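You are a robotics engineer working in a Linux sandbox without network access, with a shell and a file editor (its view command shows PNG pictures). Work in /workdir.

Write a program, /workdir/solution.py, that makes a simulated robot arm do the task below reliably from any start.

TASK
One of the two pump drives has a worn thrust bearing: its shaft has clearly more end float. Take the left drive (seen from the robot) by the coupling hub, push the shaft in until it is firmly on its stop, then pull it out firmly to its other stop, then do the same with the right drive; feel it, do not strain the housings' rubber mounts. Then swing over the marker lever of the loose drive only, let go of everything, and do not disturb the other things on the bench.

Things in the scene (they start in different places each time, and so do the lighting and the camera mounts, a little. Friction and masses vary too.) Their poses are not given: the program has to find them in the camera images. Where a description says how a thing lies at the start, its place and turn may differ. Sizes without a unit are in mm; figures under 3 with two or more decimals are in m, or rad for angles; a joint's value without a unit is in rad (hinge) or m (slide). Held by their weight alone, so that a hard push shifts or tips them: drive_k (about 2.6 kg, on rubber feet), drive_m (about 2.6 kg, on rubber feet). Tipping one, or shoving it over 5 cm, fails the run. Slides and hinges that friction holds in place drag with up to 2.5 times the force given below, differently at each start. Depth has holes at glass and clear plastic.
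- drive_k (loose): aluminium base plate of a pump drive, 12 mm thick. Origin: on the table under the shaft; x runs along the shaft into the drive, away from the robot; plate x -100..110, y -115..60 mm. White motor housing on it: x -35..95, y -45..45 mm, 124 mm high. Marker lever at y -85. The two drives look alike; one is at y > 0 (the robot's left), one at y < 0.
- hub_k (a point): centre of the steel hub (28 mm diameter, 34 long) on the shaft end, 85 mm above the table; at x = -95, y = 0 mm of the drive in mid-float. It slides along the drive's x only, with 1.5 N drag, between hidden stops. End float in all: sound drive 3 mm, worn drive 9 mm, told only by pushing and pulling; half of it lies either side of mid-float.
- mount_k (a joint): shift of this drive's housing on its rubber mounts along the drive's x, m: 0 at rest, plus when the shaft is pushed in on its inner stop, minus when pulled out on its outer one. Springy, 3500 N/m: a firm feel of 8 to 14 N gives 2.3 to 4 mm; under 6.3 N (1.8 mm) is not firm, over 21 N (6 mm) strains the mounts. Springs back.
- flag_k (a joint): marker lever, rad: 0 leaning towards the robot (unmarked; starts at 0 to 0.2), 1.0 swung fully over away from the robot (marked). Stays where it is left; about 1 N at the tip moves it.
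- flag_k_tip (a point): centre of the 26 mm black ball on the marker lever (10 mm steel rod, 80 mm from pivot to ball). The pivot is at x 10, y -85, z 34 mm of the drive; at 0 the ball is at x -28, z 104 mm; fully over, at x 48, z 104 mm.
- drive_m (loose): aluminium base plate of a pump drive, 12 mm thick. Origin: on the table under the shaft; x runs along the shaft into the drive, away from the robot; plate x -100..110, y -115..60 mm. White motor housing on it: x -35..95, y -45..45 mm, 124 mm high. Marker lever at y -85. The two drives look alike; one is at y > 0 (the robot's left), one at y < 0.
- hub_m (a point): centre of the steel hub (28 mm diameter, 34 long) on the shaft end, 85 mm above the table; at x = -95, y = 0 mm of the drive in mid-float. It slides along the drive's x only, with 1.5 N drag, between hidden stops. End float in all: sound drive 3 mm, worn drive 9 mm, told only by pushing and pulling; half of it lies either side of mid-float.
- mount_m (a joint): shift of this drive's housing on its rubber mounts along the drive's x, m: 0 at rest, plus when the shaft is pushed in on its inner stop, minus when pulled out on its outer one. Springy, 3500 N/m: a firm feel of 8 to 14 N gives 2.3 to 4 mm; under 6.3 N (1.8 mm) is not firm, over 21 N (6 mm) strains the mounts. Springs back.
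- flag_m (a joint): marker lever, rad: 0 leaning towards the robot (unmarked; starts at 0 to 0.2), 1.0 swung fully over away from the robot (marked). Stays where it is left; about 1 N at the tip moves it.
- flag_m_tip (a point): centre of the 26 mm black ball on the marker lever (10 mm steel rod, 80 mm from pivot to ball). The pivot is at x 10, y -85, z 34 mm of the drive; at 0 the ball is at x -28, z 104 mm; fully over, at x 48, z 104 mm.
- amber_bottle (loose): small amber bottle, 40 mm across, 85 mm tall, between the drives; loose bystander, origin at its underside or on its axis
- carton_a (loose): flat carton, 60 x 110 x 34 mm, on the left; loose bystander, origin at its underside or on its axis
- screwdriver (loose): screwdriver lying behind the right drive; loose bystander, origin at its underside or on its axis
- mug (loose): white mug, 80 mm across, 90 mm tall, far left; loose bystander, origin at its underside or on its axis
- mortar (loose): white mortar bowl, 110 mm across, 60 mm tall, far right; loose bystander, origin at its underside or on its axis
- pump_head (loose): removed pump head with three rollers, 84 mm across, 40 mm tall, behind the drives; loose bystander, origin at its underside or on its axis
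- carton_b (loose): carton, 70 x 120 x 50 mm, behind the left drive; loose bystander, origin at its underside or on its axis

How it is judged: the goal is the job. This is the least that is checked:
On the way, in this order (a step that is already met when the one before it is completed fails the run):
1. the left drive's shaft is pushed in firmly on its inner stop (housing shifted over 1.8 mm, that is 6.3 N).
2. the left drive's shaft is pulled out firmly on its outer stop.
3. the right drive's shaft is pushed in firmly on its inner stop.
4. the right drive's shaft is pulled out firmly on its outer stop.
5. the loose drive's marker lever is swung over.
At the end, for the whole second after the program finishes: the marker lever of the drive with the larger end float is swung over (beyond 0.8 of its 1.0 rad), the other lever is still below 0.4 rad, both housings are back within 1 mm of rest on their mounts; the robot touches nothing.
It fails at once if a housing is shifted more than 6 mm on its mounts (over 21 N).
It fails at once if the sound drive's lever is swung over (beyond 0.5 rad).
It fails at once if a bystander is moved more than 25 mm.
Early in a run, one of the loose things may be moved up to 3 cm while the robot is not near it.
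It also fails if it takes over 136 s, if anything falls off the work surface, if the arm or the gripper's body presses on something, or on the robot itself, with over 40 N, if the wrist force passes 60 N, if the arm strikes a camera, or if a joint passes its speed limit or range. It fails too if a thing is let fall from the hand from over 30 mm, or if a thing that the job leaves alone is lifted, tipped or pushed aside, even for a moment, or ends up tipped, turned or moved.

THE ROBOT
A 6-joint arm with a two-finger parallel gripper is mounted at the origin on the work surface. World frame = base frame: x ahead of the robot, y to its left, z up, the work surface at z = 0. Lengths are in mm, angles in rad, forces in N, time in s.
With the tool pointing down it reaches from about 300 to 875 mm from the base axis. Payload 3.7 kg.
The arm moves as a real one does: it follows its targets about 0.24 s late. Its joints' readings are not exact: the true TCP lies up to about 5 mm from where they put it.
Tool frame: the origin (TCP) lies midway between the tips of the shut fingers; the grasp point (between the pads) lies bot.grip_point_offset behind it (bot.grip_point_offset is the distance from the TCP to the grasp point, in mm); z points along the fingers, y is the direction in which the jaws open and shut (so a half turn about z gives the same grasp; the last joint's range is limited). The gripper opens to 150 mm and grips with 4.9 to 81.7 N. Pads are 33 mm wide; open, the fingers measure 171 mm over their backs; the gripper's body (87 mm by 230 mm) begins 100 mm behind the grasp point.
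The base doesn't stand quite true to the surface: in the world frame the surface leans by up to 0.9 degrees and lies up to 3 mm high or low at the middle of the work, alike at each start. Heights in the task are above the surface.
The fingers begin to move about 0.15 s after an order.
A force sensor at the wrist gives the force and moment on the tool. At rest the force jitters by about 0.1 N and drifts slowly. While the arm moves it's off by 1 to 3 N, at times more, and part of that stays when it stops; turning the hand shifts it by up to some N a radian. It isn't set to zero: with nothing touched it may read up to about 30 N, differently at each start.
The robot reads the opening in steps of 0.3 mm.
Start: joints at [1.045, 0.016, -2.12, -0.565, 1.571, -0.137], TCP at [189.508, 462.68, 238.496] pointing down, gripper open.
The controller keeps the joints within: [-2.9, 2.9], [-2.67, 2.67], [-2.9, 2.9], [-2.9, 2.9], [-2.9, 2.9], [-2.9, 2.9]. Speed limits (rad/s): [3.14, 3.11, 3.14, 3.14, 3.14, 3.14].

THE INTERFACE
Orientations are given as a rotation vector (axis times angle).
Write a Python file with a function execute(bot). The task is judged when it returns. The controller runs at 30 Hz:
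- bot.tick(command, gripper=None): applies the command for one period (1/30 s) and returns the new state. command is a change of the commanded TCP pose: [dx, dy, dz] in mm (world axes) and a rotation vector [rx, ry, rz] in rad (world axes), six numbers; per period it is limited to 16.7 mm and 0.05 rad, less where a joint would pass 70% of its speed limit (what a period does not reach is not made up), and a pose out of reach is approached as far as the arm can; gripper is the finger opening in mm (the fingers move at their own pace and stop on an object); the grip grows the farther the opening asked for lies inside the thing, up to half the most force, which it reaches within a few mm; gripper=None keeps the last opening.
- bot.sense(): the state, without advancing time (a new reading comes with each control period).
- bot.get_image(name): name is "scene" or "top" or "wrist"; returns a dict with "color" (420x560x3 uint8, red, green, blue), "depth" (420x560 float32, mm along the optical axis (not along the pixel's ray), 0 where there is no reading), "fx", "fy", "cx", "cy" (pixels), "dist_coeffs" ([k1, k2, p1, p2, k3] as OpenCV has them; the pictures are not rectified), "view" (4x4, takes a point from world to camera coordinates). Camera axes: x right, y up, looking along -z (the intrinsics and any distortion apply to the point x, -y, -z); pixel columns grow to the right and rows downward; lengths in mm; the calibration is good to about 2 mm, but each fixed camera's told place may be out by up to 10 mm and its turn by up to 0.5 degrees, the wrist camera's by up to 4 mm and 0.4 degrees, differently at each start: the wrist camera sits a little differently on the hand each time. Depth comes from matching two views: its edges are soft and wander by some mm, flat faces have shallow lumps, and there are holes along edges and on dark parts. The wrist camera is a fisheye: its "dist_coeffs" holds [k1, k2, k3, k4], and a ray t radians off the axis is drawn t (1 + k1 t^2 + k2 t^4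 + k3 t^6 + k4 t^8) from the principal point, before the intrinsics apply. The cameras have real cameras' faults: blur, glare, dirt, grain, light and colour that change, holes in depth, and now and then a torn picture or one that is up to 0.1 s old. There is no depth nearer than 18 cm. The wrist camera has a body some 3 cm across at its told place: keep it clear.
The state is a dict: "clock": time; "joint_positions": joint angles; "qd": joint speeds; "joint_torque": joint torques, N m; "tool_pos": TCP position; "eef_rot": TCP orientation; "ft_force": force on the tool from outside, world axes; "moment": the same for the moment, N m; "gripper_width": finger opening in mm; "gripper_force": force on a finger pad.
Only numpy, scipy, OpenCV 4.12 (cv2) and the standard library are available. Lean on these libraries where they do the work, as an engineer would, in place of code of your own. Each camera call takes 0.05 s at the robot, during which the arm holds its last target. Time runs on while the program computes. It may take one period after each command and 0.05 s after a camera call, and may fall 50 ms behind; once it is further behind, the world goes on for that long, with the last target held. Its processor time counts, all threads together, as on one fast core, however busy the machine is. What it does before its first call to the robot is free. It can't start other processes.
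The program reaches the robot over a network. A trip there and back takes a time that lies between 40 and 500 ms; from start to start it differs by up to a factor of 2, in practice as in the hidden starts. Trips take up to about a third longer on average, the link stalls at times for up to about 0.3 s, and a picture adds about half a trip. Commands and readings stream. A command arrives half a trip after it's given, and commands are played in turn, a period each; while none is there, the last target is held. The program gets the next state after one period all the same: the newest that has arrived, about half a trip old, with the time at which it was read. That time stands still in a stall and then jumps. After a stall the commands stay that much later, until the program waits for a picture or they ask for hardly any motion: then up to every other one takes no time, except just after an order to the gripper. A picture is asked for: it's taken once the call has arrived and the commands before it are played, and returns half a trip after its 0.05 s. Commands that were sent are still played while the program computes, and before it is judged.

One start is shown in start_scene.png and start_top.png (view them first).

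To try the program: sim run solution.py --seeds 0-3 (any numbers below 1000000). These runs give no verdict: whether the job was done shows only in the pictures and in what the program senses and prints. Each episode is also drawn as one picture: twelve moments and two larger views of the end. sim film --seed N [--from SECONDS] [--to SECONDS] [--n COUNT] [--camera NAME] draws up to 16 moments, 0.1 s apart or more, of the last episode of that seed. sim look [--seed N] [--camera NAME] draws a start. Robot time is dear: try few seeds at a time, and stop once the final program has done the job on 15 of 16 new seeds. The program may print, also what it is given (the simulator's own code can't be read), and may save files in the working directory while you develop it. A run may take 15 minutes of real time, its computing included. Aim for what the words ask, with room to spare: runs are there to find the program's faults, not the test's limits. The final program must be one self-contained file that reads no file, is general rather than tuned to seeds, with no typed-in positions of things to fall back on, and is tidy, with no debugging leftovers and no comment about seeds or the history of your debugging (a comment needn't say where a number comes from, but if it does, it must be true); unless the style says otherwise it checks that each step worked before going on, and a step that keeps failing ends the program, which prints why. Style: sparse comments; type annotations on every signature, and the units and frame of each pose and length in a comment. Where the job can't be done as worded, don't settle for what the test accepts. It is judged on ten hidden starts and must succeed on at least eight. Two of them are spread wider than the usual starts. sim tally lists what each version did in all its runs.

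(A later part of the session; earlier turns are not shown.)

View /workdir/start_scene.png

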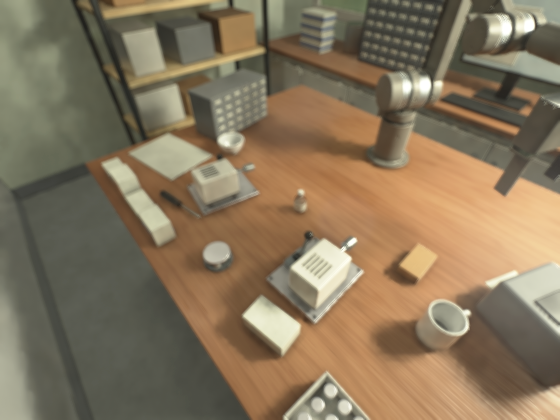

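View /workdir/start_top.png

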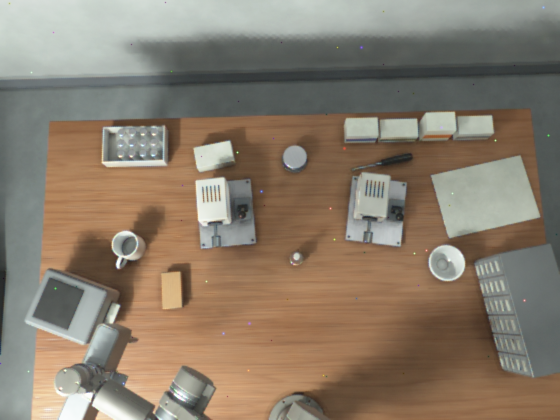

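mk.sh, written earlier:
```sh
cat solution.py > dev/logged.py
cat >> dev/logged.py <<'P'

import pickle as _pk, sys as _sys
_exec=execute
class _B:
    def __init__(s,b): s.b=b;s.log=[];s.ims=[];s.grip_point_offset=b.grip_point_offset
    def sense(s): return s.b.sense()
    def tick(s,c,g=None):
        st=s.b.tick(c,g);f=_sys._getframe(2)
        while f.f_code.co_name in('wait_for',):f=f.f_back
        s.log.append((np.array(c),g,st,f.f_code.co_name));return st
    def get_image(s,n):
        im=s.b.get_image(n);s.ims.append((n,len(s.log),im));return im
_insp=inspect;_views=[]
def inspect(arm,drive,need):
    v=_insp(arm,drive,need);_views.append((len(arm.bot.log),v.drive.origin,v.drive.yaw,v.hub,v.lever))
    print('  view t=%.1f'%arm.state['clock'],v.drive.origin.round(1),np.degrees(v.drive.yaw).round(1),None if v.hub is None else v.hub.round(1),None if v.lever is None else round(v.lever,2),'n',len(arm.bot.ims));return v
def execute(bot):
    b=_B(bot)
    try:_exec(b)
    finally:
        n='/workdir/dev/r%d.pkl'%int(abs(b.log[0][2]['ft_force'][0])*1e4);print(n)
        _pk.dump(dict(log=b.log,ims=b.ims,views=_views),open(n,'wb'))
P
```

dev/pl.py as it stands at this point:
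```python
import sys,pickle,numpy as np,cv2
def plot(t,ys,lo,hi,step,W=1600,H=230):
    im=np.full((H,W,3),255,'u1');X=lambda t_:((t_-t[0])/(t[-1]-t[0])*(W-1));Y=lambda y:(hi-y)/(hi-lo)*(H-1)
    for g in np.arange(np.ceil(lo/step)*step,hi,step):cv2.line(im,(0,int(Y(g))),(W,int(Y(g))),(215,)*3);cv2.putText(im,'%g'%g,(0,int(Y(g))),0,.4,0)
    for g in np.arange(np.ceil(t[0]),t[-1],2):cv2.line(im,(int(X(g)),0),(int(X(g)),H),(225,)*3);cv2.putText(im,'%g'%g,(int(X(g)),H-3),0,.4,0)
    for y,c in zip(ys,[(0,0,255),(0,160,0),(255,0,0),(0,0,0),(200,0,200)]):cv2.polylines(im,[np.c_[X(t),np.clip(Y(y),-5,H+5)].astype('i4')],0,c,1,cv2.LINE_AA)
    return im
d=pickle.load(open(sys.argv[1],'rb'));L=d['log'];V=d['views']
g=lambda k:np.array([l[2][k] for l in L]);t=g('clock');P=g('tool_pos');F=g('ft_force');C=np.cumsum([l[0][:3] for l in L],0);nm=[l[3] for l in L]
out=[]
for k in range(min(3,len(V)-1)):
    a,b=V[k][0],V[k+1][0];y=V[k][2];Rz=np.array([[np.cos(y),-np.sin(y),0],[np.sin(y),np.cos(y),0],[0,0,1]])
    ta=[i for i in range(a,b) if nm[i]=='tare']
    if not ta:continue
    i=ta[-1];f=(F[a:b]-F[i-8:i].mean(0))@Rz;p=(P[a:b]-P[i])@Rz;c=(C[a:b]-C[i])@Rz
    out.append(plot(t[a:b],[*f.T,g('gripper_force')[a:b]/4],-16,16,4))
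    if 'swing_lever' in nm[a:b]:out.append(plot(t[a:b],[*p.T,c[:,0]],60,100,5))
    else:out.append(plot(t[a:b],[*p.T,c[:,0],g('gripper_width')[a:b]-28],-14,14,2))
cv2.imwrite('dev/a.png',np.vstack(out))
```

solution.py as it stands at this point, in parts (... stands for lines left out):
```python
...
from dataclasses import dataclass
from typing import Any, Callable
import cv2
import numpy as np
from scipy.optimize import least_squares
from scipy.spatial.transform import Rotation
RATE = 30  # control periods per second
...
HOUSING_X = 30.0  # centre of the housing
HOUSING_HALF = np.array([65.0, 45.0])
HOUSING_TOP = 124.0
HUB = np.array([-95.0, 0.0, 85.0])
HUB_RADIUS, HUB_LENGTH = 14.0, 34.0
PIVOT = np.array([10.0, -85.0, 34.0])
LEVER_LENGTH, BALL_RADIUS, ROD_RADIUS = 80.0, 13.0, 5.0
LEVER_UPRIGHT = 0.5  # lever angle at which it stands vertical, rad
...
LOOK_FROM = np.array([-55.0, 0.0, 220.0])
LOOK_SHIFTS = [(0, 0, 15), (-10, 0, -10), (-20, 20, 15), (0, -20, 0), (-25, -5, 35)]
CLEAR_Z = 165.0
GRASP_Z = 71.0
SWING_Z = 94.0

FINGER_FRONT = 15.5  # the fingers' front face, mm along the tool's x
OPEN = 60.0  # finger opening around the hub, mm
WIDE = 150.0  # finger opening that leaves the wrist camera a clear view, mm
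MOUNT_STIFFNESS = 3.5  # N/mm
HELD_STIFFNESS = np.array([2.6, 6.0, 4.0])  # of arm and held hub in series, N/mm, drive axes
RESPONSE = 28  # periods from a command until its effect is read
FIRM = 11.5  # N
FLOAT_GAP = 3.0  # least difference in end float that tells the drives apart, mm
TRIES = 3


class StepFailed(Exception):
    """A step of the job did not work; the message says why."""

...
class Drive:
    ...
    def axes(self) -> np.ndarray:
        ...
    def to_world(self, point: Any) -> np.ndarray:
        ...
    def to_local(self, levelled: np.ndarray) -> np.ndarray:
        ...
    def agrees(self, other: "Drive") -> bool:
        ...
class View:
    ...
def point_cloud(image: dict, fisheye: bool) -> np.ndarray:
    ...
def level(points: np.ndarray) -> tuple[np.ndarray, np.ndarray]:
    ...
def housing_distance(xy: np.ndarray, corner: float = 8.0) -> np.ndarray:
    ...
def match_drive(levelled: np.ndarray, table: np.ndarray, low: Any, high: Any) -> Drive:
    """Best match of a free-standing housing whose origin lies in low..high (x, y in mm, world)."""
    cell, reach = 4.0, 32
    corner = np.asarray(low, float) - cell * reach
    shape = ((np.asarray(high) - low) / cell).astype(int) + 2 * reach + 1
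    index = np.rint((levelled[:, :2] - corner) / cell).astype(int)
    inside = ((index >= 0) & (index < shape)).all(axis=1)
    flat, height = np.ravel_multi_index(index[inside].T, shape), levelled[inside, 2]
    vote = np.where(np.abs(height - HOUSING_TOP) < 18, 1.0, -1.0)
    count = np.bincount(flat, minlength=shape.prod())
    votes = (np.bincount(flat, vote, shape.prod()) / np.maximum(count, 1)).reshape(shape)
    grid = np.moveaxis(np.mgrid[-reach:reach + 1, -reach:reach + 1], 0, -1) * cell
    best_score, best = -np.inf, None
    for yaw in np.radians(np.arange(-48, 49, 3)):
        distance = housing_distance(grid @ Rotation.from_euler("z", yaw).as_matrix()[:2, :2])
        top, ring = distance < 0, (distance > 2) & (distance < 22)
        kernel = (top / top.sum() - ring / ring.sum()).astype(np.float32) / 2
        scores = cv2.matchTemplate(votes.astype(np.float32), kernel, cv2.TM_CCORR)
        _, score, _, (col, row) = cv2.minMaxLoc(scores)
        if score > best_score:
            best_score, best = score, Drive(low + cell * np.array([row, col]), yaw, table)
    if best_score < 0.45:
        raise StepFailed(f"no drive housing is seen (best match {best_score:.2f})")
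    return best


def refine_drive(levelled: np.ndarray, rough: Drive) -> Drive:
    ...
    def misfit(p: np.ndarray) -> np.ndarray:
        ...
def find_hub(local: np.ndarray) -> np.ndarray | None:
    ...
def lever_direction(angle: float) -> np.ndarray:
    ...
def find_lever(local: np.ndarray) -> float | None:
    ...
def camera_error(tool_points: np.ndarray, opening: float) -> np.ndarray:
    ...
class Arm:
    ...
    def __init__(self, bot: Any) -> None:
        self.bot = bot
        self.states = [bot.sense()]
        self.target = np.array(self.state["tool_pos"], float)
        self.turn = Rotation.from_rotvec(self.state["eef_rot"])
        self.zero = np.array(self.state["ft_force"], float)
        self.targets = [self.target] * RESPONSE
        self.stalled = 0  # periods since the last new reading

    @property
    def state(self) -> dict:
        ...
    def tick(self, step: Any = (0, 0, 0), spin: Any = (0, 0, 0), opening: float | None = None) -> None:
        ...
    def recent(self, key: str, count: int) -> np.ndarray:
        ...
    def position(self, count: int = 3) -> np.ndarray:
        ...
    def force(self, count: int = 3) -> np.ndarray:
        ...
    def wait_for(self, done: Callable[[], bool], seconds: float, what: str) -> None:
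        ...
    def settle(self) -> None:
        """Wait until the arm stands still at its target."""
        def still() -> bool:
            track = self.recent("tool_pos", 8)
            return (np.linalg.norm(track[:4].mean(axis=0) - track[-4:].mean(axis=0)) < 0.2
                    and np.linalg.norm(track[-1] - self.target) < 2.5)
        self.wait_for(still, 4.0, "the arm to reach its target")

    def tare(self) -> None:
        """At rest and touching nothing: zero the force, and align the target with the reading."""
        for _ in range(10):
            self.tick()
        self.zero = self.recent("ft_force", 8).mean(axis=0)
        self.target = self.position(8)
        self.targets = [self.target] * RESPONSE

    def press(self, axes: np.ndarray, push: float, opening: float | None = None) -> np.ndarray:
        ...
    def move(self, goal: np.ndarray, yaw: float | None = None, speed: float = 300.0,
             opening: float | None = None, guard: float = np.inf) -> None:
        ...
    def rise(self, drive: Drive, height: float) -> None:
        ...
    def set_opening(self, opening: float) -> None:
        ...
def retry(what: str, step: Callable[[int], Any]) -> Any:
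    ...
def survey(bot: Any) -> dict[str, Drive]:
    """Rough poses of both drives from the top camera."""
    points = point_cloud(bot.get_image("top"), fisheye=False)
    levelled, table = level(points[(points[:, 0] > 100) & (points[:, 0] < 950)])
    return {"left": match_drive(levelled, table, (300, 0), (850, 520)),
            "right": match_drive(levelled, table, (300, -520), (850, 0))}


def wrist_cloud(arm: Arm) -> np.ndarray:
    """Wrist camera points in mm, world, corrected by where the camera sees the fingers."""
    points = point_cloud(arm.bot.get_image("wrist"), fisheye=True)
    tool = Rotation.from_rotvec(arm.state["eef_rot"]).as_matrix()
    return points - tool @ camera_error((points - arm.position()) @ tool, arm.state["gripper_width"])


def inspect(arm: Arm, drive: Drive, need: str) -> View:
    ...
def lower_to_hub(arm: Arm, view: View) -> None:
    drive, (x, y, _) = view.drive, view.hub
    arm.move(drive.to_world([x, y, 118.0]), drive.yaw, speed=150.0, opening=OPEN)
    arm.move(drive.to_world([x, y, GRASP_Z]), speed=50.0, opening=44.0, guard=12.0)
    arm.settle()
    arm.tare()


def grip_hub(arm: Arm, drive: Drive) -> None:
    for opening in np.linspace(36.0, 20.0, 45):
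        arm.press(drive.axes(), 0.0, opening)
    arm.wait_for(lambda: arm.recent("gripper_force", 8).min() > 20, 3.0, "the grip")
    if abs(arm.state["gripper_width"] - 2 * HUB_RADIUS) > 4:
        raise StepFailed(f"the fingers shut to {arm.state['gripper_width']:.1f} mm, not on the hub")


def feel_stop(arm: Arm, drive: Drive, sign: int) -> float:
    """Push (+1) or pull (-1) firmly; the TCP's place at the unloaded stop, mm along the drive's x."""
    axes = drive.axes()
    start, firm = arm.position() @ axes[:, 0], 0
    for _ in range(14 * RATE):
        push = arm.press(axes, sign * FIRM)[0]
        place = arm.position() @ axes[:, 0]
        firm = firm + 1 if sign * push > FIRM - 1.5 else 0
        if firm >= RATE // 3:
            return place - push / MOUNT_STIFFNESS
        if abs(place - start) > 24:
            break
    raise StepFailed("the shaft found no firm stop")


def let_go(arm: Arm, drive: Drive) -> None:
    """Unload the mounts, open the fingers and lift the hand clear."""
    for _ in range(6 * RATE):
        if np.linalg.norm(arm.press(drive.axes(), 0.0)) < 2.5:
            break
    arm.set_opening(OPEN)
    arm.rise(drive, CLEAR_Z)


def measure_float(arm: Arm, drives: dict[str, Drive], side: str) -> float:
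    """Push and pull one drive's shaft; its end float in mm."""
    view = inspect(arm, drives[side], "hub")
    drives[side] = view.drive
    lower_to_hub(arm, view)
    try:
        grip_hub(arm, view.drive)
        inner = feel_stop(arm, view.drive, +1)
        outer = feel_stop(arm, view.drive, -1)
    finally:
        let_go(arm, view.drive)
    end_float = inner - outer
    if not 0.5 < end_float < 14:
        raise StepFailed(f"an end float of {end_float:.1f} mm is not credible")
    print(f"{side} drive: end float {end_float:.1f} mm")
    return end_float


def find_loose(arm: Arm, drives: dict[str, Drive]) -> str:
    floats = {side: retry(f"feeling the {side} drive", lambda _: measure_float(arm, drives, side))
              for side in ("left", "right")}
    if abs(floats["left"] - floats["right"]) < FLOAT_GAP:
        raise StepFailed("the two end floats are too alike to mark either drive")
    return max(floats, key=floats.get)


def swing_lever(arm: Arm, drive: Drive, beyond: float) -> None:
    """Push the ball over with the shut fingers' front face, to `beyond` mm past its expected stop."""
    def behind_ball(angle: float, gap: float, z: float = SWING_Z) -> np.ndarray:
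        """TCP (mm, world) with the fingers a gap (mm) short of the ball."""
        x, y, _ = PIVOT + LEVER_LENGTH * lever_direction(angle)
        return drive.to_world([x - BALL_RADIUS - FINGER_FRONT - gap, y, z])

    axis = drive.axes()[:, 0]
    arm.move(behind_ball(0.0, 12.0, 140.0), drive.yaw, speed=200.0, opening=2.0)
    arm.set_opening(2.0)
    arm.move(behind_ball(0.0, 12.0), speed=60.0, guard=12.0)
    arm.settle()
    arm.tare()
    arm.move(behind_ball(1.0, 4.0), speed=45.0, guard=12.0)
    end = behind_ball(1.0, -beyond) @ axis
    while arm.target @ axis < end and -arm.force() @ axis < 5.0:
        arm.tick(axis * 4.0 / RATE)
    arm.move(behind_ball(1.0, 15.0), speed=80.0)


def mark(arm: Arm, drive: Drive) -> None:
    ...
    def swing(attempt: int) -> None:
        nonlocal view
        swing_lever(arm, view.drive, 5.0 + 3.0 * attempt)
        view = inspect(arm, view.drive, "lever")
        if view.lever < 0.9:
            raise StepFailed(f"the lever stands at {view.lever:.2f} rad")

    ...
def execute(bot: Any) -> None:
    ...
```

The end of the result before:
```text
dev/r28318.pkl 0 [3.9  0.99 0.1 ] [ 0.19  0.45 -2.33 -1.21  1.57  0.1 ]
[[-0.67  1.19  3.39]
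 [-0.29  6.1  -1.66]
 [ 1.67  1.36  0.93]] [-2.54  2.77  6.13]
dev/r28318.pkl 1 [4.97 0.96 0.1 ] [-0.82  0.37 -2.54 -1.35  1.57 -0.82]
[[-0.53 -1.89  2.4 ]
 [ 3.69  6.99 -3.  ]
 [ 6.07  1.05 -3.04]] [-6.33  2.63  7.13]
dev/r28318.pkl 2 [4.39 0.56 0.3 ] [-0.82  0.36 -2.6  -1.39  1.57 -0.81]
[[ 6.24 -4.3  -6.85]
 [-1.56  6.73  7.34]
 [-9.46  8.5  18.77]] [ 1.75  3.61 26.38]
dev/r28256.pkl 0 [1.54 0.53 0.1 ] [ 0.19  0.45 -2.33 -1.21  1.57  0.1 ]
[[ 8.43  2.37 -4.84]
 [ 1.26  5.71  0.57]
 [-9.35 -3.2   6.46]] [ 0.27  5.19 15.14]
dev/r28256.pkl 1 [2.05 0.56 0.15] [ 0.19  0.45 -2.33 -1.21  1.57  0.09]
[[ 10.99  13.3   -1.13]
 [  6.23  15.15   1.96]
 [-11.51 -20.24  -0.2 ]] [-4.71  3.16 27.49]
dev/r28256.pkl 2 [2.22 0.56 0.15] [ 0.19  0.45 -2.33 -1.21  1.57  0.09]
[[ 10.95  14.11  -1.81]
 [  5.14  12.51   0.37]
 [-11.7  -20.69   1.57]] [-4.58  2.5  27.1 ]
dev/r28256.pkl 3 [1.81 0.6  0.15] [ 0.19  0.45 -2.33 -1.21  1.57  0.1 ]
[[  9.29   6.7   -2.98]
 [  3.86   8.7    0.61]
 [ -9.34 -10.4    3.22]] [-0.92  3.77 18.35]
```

```bash
cd /workdir; python3 - <<'E'
s=open('solution.py').read()
s=s.replace('''HELD_STIFFNESS = np.array([2.6, 6.0, 4.0])  # of arm and held hub in series, N/mm, drive axes
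''','''HELD_STIFFNESS = np.array([3.0, 12.0])  # upper bounds for arm plus held hub, N/mm, drive x and y
PULL_SINK = 1.0  # mm; the springy arm tends to lift the hub as it pulls, so it is aimed lower
''')
a=s.index('    def press');b=s.index('    def move')
s=s[:a]+'''    def press(self, axes: np.ndarray, push: float, sink: float = 0.0,
              opening: float | None = None) -> np.ndarray:
        """One period towards a push along the drive's x, giving way along its y, `sink` mm below
        the height of the last tare. Returns the force exerted, in the drive's axes.

        Motion that is commanded but not yet felt counts against the missing force, so late
        readings do not cause an overshoot.
        """
        exerted = -self.force() @ axes
        unfelt = (self.target - self.targets[-RESPONSE - self.stalled:][0]) @ axes
        missing = ([push, 0.0] - exerted[:2]) / HELD_STIFFNESS - unfelt[:2]
        down = np.clip(self.tare_z - sink - self.target[2], -0.03, 0.03)
        self.tick(axes @ np.r_[np.clip(0.2 * missing, -0.2, 0.2), down], opening=opening)
        return exerted

'''+s[b:]
s=s.replace('''        self.targets = [self.target] * RESPONSE

    def press''','''        self.targets = [self.target] * RESPONSE
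        self.tare_z = self.target[2]

    def press''')
s=s.replace('''        self.stalled = 0  # p''','''        self.tare_z = self.target[2]
        self.stalled = 0  # p''')
s=s.replace("0.0, opening)\n    arm.wait","0.0, opening=opening)\n    arm.wait")
s=s.replace('''    start, firm = arm.position() @ axes[:, 0], 0
    for _ in range(14 * RATE):
        push = arm.press(axes, sign * FIRM)[0]
''','''    start, firm, push = arm.position() @ axes[:, 0], 0, -arm.force() @ axes[:, 0]
    for _ in range(14 * RATE):
        sink = PULL_SINK if sign < 0 and push < 3 else 0.0
        push, *across = arm.press(axes, sign * FIRM, sink)
        if np.linalg.norm(across) > 22:
            raise StepFailed("too much force across the shaft")
''')
s=s.replace("if np.linalg.norm(arm.press(drive.axes(), 0.0)) < 2.5:","if abs(arm.press(drive.axes(), 0.0)[0]) < 2.0:")
open('solution.py','w').write(s)
E
sed -i 's/min(3,len(V)-1)/min(4,len(V)-1)/' dev/pl.py
sh dev/mk.sh; sim run dev/logged.py --seeds 1; python3 dev/pl.py $(ls -t dev/r*.pkl|head -1)
```

View /workdir/dev/a.png

```text
seed 1: ran (77.68 s, 0.88 s of it while the program computed)
  peaks (forces smoothed over 0.04 s; joint_speed as a share of its limit): {'wrist_N': 23.05, 'joint_speed': 0.2}
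  printed:
      view t=6.6 [581.6 169.9] 5.2 [-95.    0.1  84.6] 0.04 n 3
    left drive: end float 9.0 mm
      view t=34.2 [ 444.6 -272.5] 0.4 [-95.    0.8  84.9] 0.16 n 5
    right drive: end float 3.1 mm
    the left drive is the loose one
      view t=59.3 [581.3 169.4] 5.3 [-95.    0.9  84.6] 0.04 n 7
      view t=75.5 [581.9 170. ] 5.2 [-95.    0.3  84.9] 1.0 n 9
    lever swung over to 1.00 rad
    /workdir/dev/r28660.pkl
seed 1 drawn, picture: /workdir/pics/film_7_1.png
1 run
```

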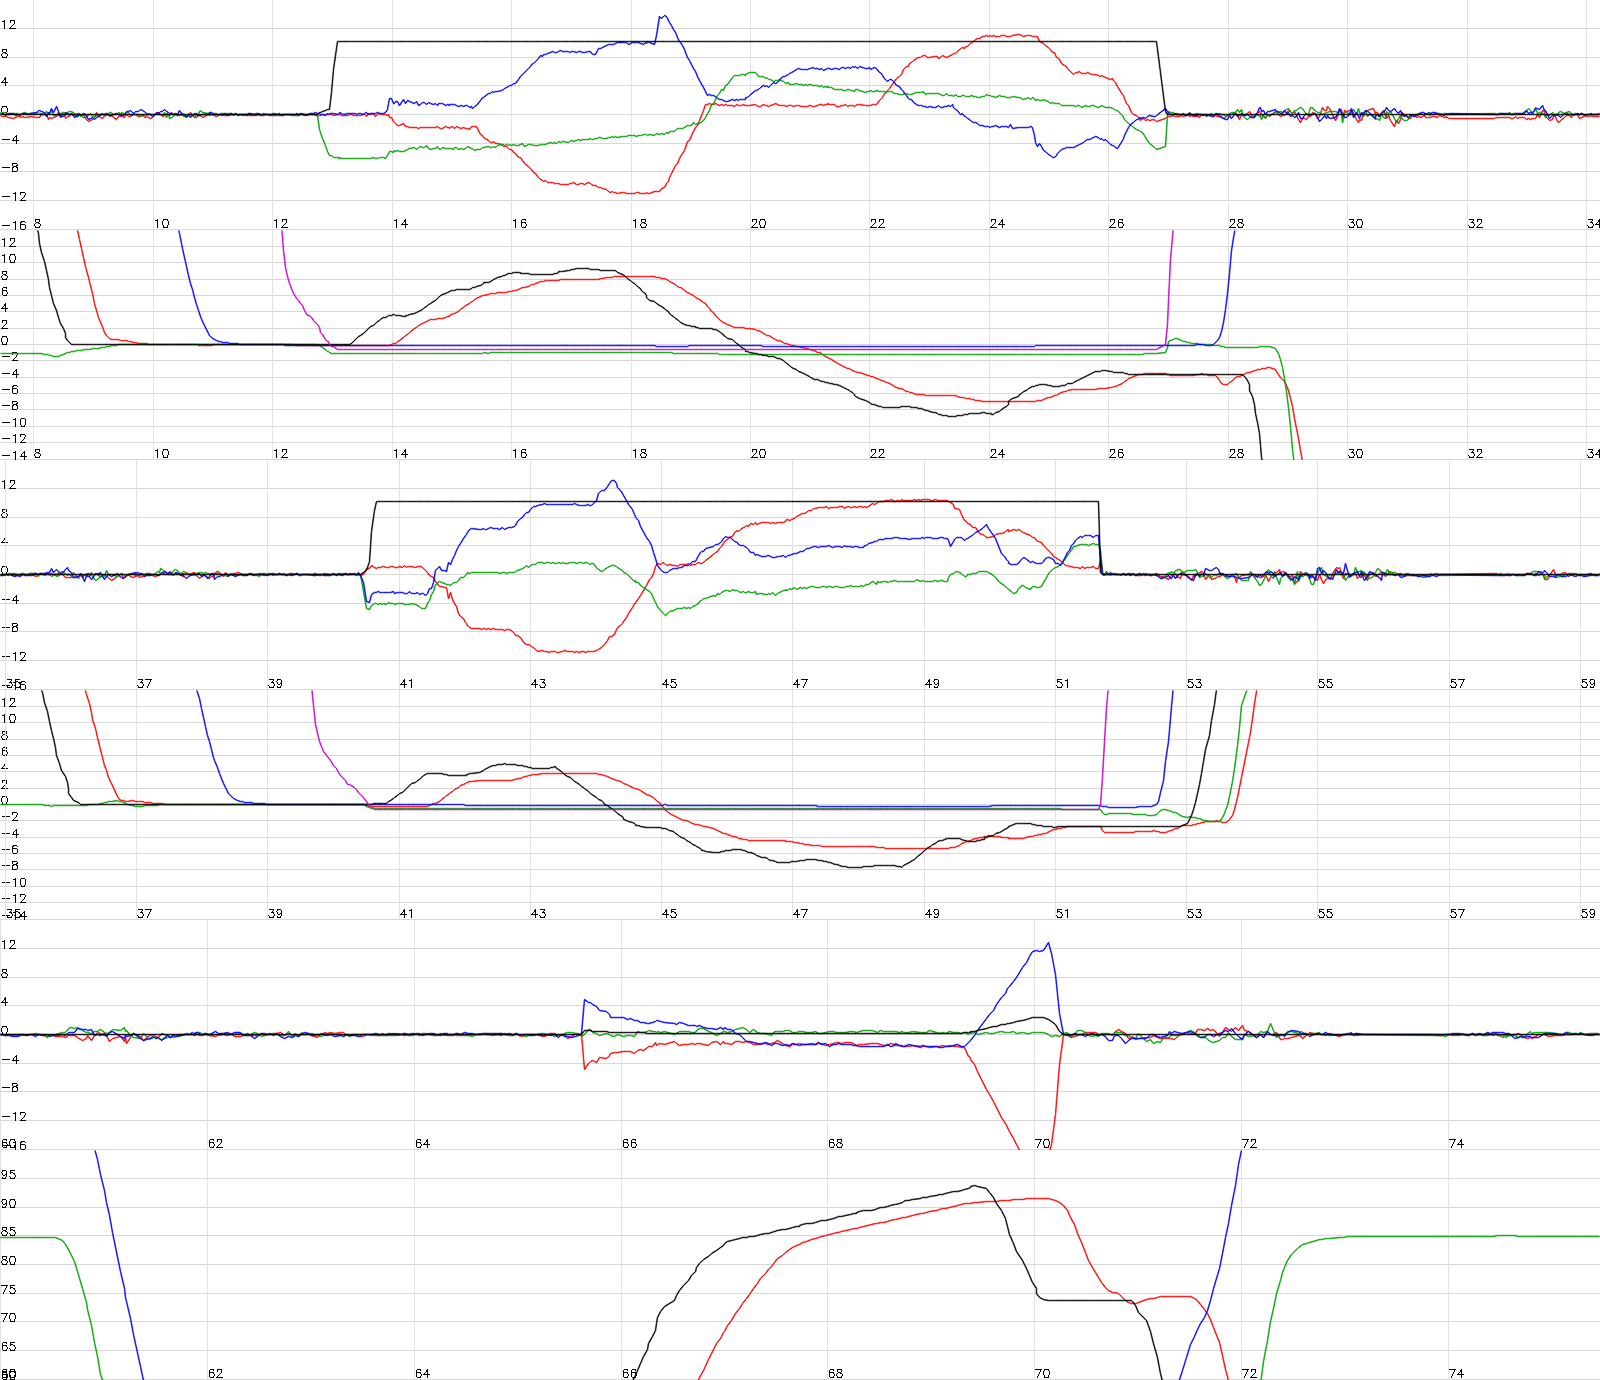

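```bash
cd /workdir; python3 - <<'E'
s=open('solution.py').read()
a=s.index('def retry');b=s.index('def wrist_cloud')
s=s[:a]+'''def retry(arm: Arm, what: str, step: Callable[[], Any]) -> Any:
    for attempt in range(1, TRIES + 1):
        try:
            return step()
        except StepFailed as failure:
            print(f"{what}, try {attempt}: {failure}")
        if arm.state["clock"] > LAST_RETRY:
            raise StepFailed(f"no time is left for {what} again")
    raise StepFailed(f"{what} failed {TRIES} times")


def survey(bot: Any) -> list[Drive]:
    """Rough poses of the left and the right drive from the top camera."""
    points = point_cloud(bot.get_image("top"), fisheye=False)
    levelled, table = level(points[(points[:, 0] > 100) & (points[:, 0] < 950)])
    first = match_drive(levelled, table, *WORK_AREA)
    others = levelled[housing_distance(first.to_local(levelled)[:, :2]) > 25]
    second = match_drive(others, table, *WORK_AREA)
    return sorted([first, second], key=lambda drive: -drive.origin[1])


'''+s[b:]
s=s.replace('''TRIES = 3
''','''TRIES = 3
LAST_RETRY = 112.0  # s on the robot's clock
WORK_AREA = ((300.0, -520.0), (850.0, 520.0))  # corners of the area searched, mm, world
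''')
s=s.replace('''    arm.move(drive.to_world([x, y, 118.0]), drive.yaw, speed=150.0, opening=OPEN)
    arm.move(drive.to_world([x, y, GRASP_Z]), speed=50.0, opening=44.0, guard=12.0)
    arm.settle()
''','''    arm.tare()
    arm.move(drive.to_world([x, y, 118.0]), drive.yaw, speed=150.0, opening=OPEN)
    arm.move(drive.to_world([x, y, GRASP_Z]), speed=50.0, guard=12.0)
    arm.tick(opening=42.0)
    arm.settle()
''')
s=s.replace('''        self.wait_for(still, 4.0, "the arm to reach its target")
''','''        try:
            self.wait_for(still, 4.0, "the arm to reach its target")
        except StepFailed:
            self.target, self.turn = self.position(), Rotation.from_rotvec(self.state["eef_rot"])
            raise
''')
a=s.index('def measure_float')
s=s[:a]+'''def measure_float(arm: Arm, rough: Drive) -> tuple[float, Drive]:
    """Push and pull a drive's shaft; its end float in mm, and its pose as seen from close by."""
    view = inspect(arm, rough, "hub")
    lower_to_hub(arm, view)
    try:
        grip_hub(arm, view.drive)
        inner = feel_stop(arm, view.drive, +1)
        outer = feel_stop(arm, view.drive, -1)
    finally:
        let_go(arm, view.drive)
    if not 1.0 < inner - outer < 12.0:
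        raise StepFailed(f"an end float of {inner - outer:.1f} mm is not credible")
    return inner - outer, view.drive


def find_loose(arm: Arm, left: Drive, right: Drive) -> Drive:
    left_float, left = retry(arm, "feeling the left drive", lambda: measure_float(arm, left))
    right_float, right = retry(arm, "feeling the right drive", lambda: measure_float(arm, right))
    print(f"end float: left {left_float:.1f} mm, right {right_float:.1f} mm")
    if abs(left_float - right_float) < FLOAT_GAP:
        raise StepFailed("the two end floats are too alike to mark either drive")
    return left if left_float > right_float else right


def swing_lever(arm: Arm, drive: Drive) -> None:
    """Push the ball over with the front of the shut fingers, creeping up on the lever's stop."""
    def behind_ball(angle: float, gap: float, z: float = SWING_Z) -> np.ndarray:
        """TCP (mm, world) with the fingers a gap (mm) short of the ball, z mm over the table."""
        x, y, _ = PIVOT + LEVER_LENGTH * lever_direction(angle)
        return drive.to_world([x - BALL_RADIUS - FINGER_FRONT - gap, y, z])

    axis = drive.axes()[:, 0]
    arm.tare()
    arm.move(behind_ball(0.0, 12.0, 140.0), drive.yaw, speed=200.0, opening=2.0)
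    arm.set_opening(2.0)
    arm.move(behind_ball(0.0, 12.0), speed=60.0, guard=12.0)
    arm.settle()
    arm.tare()
    arm.move(behind_ball(1.0, 3.0), speed=35.0, guard=14.0)
    end = behind_ball(1.0, -3.5) @ axis
    for period in range(6 * RATE):
        if arm.target @ axis > end or (period > RATE and -arm.force() @ axis > LEVER_STOP):
            break
        arm.tick(axis * 1.2 / RATE)
    arm.move(behind_ball(1.0, 15.0), speed=80.0)


def mark(arm: Arm, rough: Drive) -> None:
    drive = inspect(arm, rough, "lever").drive
    swing_lever(arm, drive)
    angle = inspect(arm, drive, "lever").lever
    if angle < 0.9:
        raise StepFailed(f"the lever stands at {angle:.2f} rad")
    print(f"the loose drive's lever is swung over to {angle:.2f} rad")


def execute(bot: Any) -> None:
    arm = Arm(bot)
    try:
        left, right = retry(arm, "finding the drives", lambda: survey(bot))
        loose = find_loose(arm, left, right)
        retry(arm, "marking the loose drive", lambda: mark(arm, loose))
    except StepFailed as failure:
        print(f"stopped: {failure}")
'''
s=s.replace('''FLOAT_GAP =''','''LEVER_STOP = 4.0  # push that shows the lever to be on its stop, N
FLOAT_GAP =''')
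open('solution.py','w').write(s)
E
cat > dev/sum.py <<'E'
import sys,pickle,numpy as np
sys.path.insert(0,'.');import solution as S
np.set_printoptions(precision=1,suppress=True,linewidth=170)
for fn in sys.argv[1:]:
 d=pickle.load(open(fn,'rb'));L=d['log'];V=d['views'];print(fn,'T=%.0f'%L[-1][2]['clock'])
 g=lambda k:np.array([l[2][k] for l in L]);t=g('clock');P=g('tool_pos');F=g('ft_force');nm=[l[3] for l in L];G=g('gripper_force')
 class B:
    def get_image(s,n):return d['ims'][0][2]
 print('   top',[(x.origin,np.degrees(x.yaw).round()) for x in S.survey(B())],'qmax',abs(g('joint_positions')).max(0))
 for k in range(len(V)-1):
    a,b=V[k][0],V[k+1][0];y=V[k][2];Rz=np.array([[np.cos(y),-np.sin(y),0],[np.sin(y),np.cos(y),0],[0,0,1]])
    ta=[i for i in range(a,b) if nm[i]=='tare']
    if not ta:continue
    i=ta[-1];f=-(F[i:b]-F[i-8:i].mean(0))@Rz;p=(P[i:b]-P[i])@Rz;m=G[i:b]>30
    if 'swing_lever' in nm[a:b]:print('   lever max',f.max(0),'min',f.min(0),'travel %.1f'%p[:,0].max())
    elif m.any():print('   hub max',f[m].max(0),'min',f[m].min(0),'y,z range',p[m,1:].min(0),p[m,1:].max(0),'x',p[m,0].min().round(1),p[m,0].max().round(1))
E
sh dev/mk.sh; sim run dev/logged.py --seeds 0,2,3,4 | tee dev/o.txt; python3 dev/sum.py $(grep -o 'dev/r[0-9]*.pkl' dev/o.txt)
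```

```text
seed 0: ran (81.63 s, 1.38 s of it while the program computed)
  peaks (forces smoothed over 0.04 s; joint_speed as a share of its limit): {'wrist_N': 17.13, 'joint_speed': 0.29}
  printed:
      view t=7.1 [498.6 309. ] -13.9 [-95.    0.7  84.6] 0.0 n 3
      view t=33.6 [512.7 -44.4] 6.4 [-95.    0.1  84.6] 0.16 n 5
    end float: left 3.1 mm, right 9.1 mm
      view t=58.6 [512.6 -44.4] 6.1 [-95.   -0.4  84.6] 0.17 n 7
      view t=79.3 [512.4 -44.5] 6.3 [-95.   -0.6  84.8] 1.01 n 9
    the loose drive's lever is swung over to 1.01 rad
    /workdir/dev/r94765.pkl
seed 2: ran (82.15 s, 1.36 s of it while the program computed)
  peaks (forces smoothed over 0.04 s; joint_speed as a share of its limit): {'wrist_N': 16.51, 'joint_speed': 0.22}
  printed:
      view t=6.9 [524.4 286.5] -12.0 [-95.    1.2  85. ] 0.03 n 3
      view t=33.9 [ 474.8 -235. ] -13.3 [-95.    0.6  85. ] 0.09 n 5
    end float: left 3.0 mm, right 9.0 mm
      view t=60.1 [ 474.7 -234.7] -13.1 [-95.    0.6  85. ] 0.08 n 7
      view t=80.0 [ 474.5 -235.1] -13.1 [-95.    0.9  85.3] 1.01 n 9
    the loose drive's lever is swung over to 1.01 rad
    /workdir/dev/r6637.pkl
seed 3: ran (79.8 s, 1.05 s of it while the program computed)
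  peaks (forces smoothed over 0.04 s; joint_speed as a share of its limit): {'wrist_N': 18.06, 'joint_speed': 0.23}
  printed:
      view t=6.8 [571.6 136.3] -9.8 [-95.    1.5  85. ] 0.08 n 3
      view t=34.6 [ 480.6 -178.2] 2.4 [-95.    1.3  84.7] 0.1 n 5
    end float: left 9.1 mm, right 3.1 mm
      view t=58.9 [571.6 136.8] -9.7 [-95.    1.9  84.8] 0.08 n 7
      view t=77.7 [571.2 136.9] -10.2 [-95.    0.6  85. ] 1.0 n 9
    the loose drive's lever is swung over to 1.00 rad
    /workdir/dev/r85887.pkl
seed 4: ran (77.1 s, 0.97 s of it while the program computed)
  peaks (forces smoothed over 0.04 s; joint_speed as a share of its limit): {'wrist_N': 17.42, 'joint_speed': 0.18}
  printed:
      view t=6.7 [632.3 120.4] -11.9 [-95.    0.4  84.8] 0.1 n 3
      view t=30.7 [ 570.1 -100.3] -9.2 [-95.    0.4  85.1] 0.08 n 5
    end float: left 3.0 mm, right 9.1 mm
      view t=55.8 [ 570.4 -100.6] -9.0 [-95.    0.4  85.1] 0.08 n 7
      view t=74.7 [ 570.2 -100.1] -9.0 [-95.    0.6  84.9] 1.01 n 9
    the loose drive's lever is swung over to 1.01 rad
    /workdir/dev/r211453.pkl
seed 0 drawn, picture: /workdir/pics/film_11_0.png
seed 2 drawn, picture: /workdir/pics/film_11_2.png
seed 3 drawn, picture: /workdir/pics/film_11_3.png
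seed 4 drawn, picture: /workdir/pics/film_11_4.png
4 run
dev/r94765.pkl T=79
   top [(array([504., 292.]), np.float64(-21.0)), (array([520., -56.]), np.float64(18.0))] qmax [1.  0.5 2.6 1.4 1.6 0.8]
   hub max [10.4  6.6  1.9] min [-10.4  -6.5 -13.1] y,z range [-0.9 -0.2] [-0.7 -0.1] x -5.6 3.3
   hub max [11.1  5.   3.5] min [-10.8  -3.4 -14.1] y,z range [-0.9 -0.3] [-0.7 -0. ] x -8.5 6.8
   lever max [5.8 0.7 2.5] min [-0.5 -1.  -2.6] travel 91.7
dev/r6637.pkl T=80
   top [(array([532., 296.]), np.float64(-9.0)), (array([ 472., -264.]), np.float64(-6.0))] qmax [1.  0.5 2.6 1.4 1.6 0.7]
   hub max [10.5  5.6  2.4] min [-10.4  -6.  -12.4] y,z range [-0.2 -0.2] [ 0.1 -0. ] x -4.9 4.0
   hub max [10.5  5.1  1.4] min [-11.2  -5.2 -13.6] y,z range [ 0.1 -0.3] [ 0.4 -0. ] x -7.8 7.3
   lever max [7.2 0.8 4.1] min [-0.8 -1.4 -7.2] travel 91.3
dev/r85887.pkl T=78
   top [(array([568., 132.]), np.float64(-24.0)), (array([ 500., -188.]), np.float64(6.0))] qmax [1.  0.5 2.6 1.4 1.6 0.7]
   hub max [10.8  7.2  4.2] min [-10.9  -5.1 -15.2] y,z range [-1.5 -0.3] [-1.2 -0.1] x -7.3 7.8
   hub max [11.   5.8  3.6] min [-10.5  -1.7 -13.3] y,z range [-1.1 -0.2] [-0.9 -0. ] x -3.6 5.6
   lever max [7.9 1.1 3.5] min [-1.7 -0.9 -5.6] travel 90.2
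dev/r211453.pkl T=75
   top [(array([640., 104.]), np.float64(-18.0)), (array([ 564., -108.]), np.float64(-9.0))] qmax [1.  0.5 2.5 1.3 1.6 0.4]
   hub max [10.8  5.4  5.6] min [-11.   -4.9 -14.2] y,z range [-0.4 -0.2] [-0.2 -0. ] x -4.7 4.5
   hub max [10.9  3.7  3.2] min [-10.6  -2.  -14.3] y,z range [-0.4 -0.2] [-0.3 -0. ] x -8.6 6.5
   lever max [7.9 1.2 2.1] min [-0.9 -0.9 -3.1] travel 90.0
```

View /workdir/pics/film_11_2.png

```bash
cd /workdir; cat > dev/sc.py <<'E'
import sys,pickle,glob,numpy as np
src=open('solution.py').read().replace("    if best_score < 0.45:","    print('%.2f'%best_score,best.origin,end=' | ')\n    if best_score < -9:")
import types;S=types.ModuleType('S');sys.modules['S']=S;exec(src,S.__dict__)
for fn in glob.glob('dev/r*.pkl'):
 d=pickle.load(open(fn,'rb'));p=S.point_cloud(d['ims'][0][2],False);lv,tb=S.level(p[(p[:,0]>100)&(p[:,0]<950)])
 for k in range(3):
  m=S.match_drive(lv,tb,*S.WORK_AREA);lv=lv[S.housing_distance(m.to_local(lv)[:,:2])>25]
 lv,tb=S.level(S.point_cloud(d['ims'][1][2],True));o=d['views'][0][1].round();S.match_drive(lv,tb,o-80,o+80)
 print()
E
python3 dev/sc.py; cat solution.py | sed -n 195,310p
```

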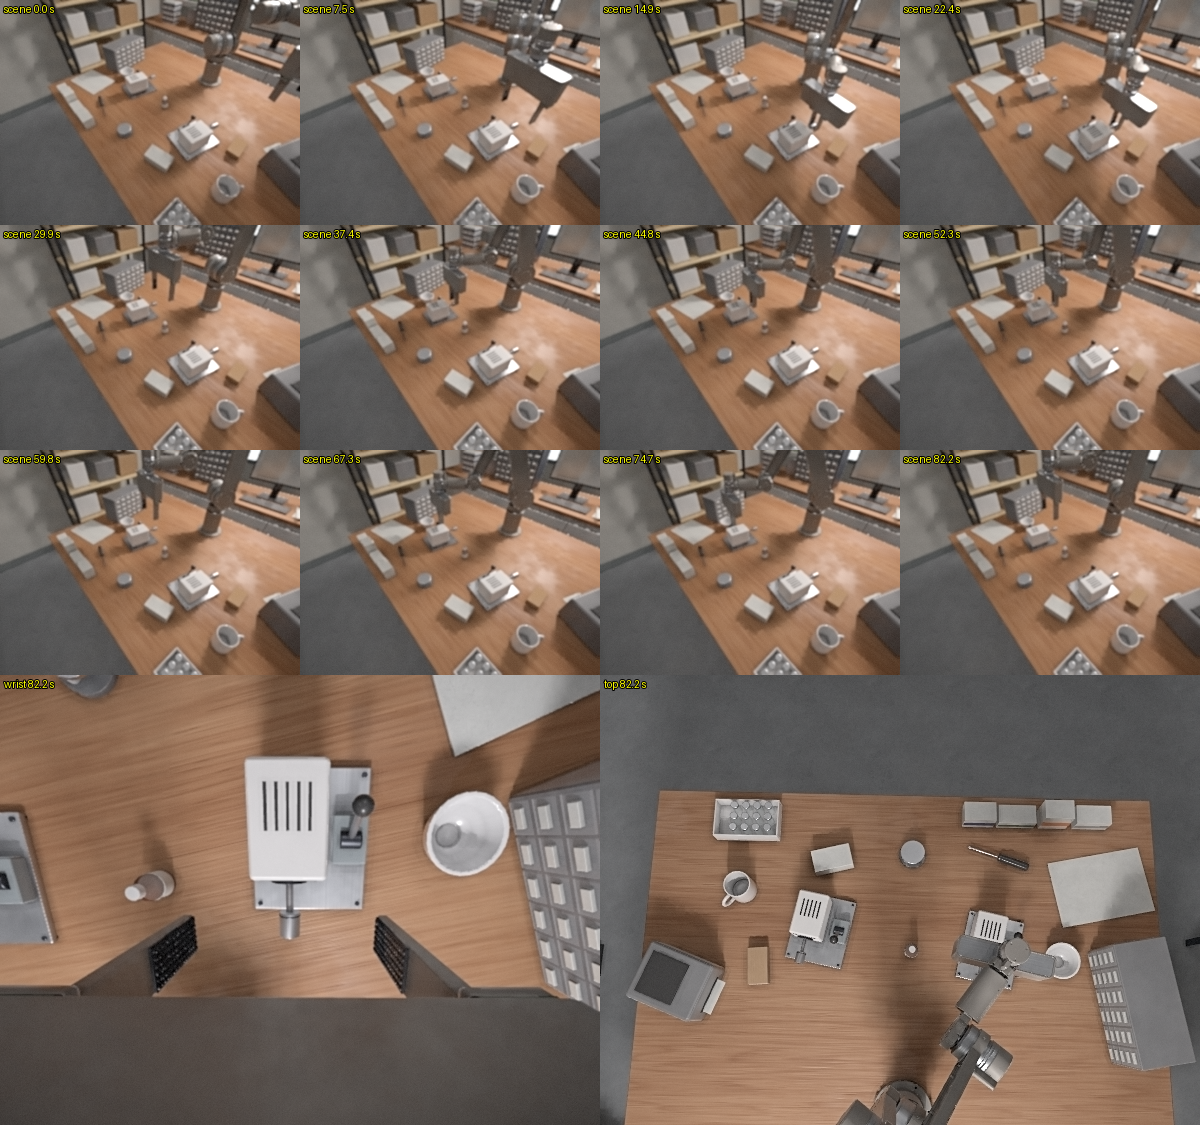

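```text
0.74 [520. -56.] | 0.63 [504. 292.] | 0.26 [488. -48.] | 0.66 [499. 309.] | 
0.76 [ 444. -236.] | 0.68 [576. 188.] | 0.24 [532. 200.] | 0.70 [578. 170.] | 
0.76 [ 444. -236.] | 0.68 [576. 188.] | 0.24 [532. 200.] | 0.66 [581. 170.] | 
0.71 [ 500. -188.] | 0.65 [568. 132.] | 0.28 [532. 124.] | 0.70 [572. 136.] | 
0.76 [ 444. -236.] | 0.68 [576. 188.] | 0.24 [532. 200.] | 0.68 [582. 170.] | 
0.67 [ 472. -264.] | 0.66 [532. 296.] | 0.23 [ 500. -244.] | 0.66 [524. 287.] | 
0.71 [ 564. -108.] | 0.70 [640. 104.] | 0.24 [700.  56.] | 0.68 [632. 120.] | 
        support.append(np.exp(-(np.minimum(to_ball, to_rod) / 3) ** 2).sum())
    return float(angles[np.argmax(support)]) if max(support) > 40 else None


def camera_error(tool_points: np.ndarray, opening: float) -> np.ndarray:
    """How far off the wrist camera sees the fingers; points, opening and result in mm, tool frame."""
    x, y, z = tool_points.T
    fronts = []
    for side in (1, -1):
        finger = tool_points[(z > -32) & (z < -10) & (x > 0) & (x < 30)
                             & (np.abs(side * y - opening / 2 - 5) < 15)]
        if len(finger) < 40:
            raise StepFailed("the fingers are not seen")
        front = np.percentile(finger[:, 0], 80)
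        face = finger[finger[:, 0] > front - 2]
        fronts.append([front - FINGER_FRONT, np.percentile(face[:, 1], [8, 92]).mean(), 0.0])
    return np.mean(fronts, axis=0)


# ---------------------------------------------------------------- motion

class Arm:
    """Keeps the commanded TCP pose (mm, world) beside the newest, delayed, reading."""

    def __init__(self, bot: Any) -> None:
        self.bot = bot
        self.states = [bot.sense()]
        self.target = np.array(self.state["tool_pos"], float)
        self.turn = Rotation.from_rotvec(self.state["eef_rot"])
        self.zero = np.array(self.state["ft_force"], float)
        self.targets = [self.target] * RESPONSE
        self.tare_z = self.target[2]
        self.stalled = 0  # periods since the last new reading

    @property
    def state(self) -> dict:
        return self.states[-1]

    def tick(self, step: Any = (0, 0, 0), spin: Any = (0, 0, 0), opening: float | None = None) -> None:
        """One period; step (mm) and spin (rotation vector) are in world axes, opening in mm."""
        state = self.bot.tick(np.r_[step, spin].astype(float), opening)
        self.target = self.target + step
        self.turn = Rotation.from_rotvec(spin) * self.turn
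        self.targets.append(self.target)
        self.stalled += 1
        if state["clock"] > self.state["clock"]:
            self.states.append(state)
            self.stalled = 0

    def recent(self, key: str, count: int) -> np.ndarray:
        return np.array([state[key] for state in self.states[-count:]])

    def position(self, count: int = 3) -> np.ndarray:
        """Mean of the last TCP readings, mm, world."""
        return self.recent("tool_pos", count).mean(axis=0)

    def force(self, count: int = 3) -> np.ndarray:
        """Mean force on the tool since the last tare, world axes."""
        return self.recent("ft_force", count).mean(axis=0) - self.zero

    def wait_for(self, done: Callable[[], bool], seconds: float, what: str) -> None:
        for _ in range(int(seconds * RATE)):
            self.tick()
            if done():
                return
        raise StepFailed(f"gave up waiting for {what}")

    def settle(self) -> None:
        """Wait until the arm stands still at its target."""
        def still() -> bool:
            track = self.recent("tool_pos", 8)
            return (np.linalg.norm(track[:4].mean(axis=0) - track[-4:].mean(axis=0)) < 0.2
                    and np.linalg.norm(track[-1] - self.target) < 2.5)
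        try:
            self.wait_for(still, 4.0, "the arm to reach its target")
        except StepFailed:
            self.target, self.turn = self.position(), Rotation.from_rotvec(self.state["eef_rot"])
            raise

    def tare(self) -> None:
        """At rest and touching nothing: zero the force, and align the target with the reading."""
        for _ in range(10):
            self.tick()
        self.zero = self.recent("ft_force", 8).mean(axis=0)
        self.target = self.position(8)
        self.targets = [self.target] * RESPONSE
        self.tare_z = self.target[2]

    def press(self, axes: np.ndarray, push: float, sink: float = 0.0,
              opening: float | None = None) -> np.ndarray:
        """One period towards a push along the drive's x, giving way along its y, `sink` mm below
        the height of the last tare. Returns the force exerted, in the drive's axes.

        Motion that is commanded but not yet felt counts against the missing force, so late
        readings do not cause an overshoot.
        """
        exerted = -self.force() @ axes
        unfelt = (self.target - self.targets[-RESPONSE - self.stalled:][0]) @ axes
        missing = ([push, 0.0] - exerted[:2]) / HELD_STIFFNESS - unfelt[:2]
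        down = np.clip(self.tare_z - sink - self.target[2], -0.03, 0.03)
        self.tick(axes @ np.r_[np.clip(0.2 * missing, -0.2, 0.2), down], opening=opening)
        return exerted

    def move(self, goal: np.ndarray, yaw: float | None = None, speed: float = 300.0,
             opening: float | None = None, guard: float = np.inf) -> None:
        """Go straight to goal (mm, world), pointing down; back off on a force over guard."""
        start, spin = self.target, np.zeros(3)
        if yaw is not None:
            spin = (Rotation.from_euler("xz", [np.pi, yaw]) * self.turn.inv()).as_rotvec()
        seconds = 0.3 + 1.5 * max(np.linalg.norm(goal - start) / speed, np.linalg.norm(spin) / 0.9)
        t = np.linspace(0, 1, int(seconds * RATE) + 1)
        for share in np.diff(3 * t ** 2 - 2 * t ** 3):
            self.tick(share * (goal - start), share * spin, opening)
            if np.linalg.norm(self.force()) > guard:
                self.move(start)
                raise StepFailed("the hand met something on its way")
```

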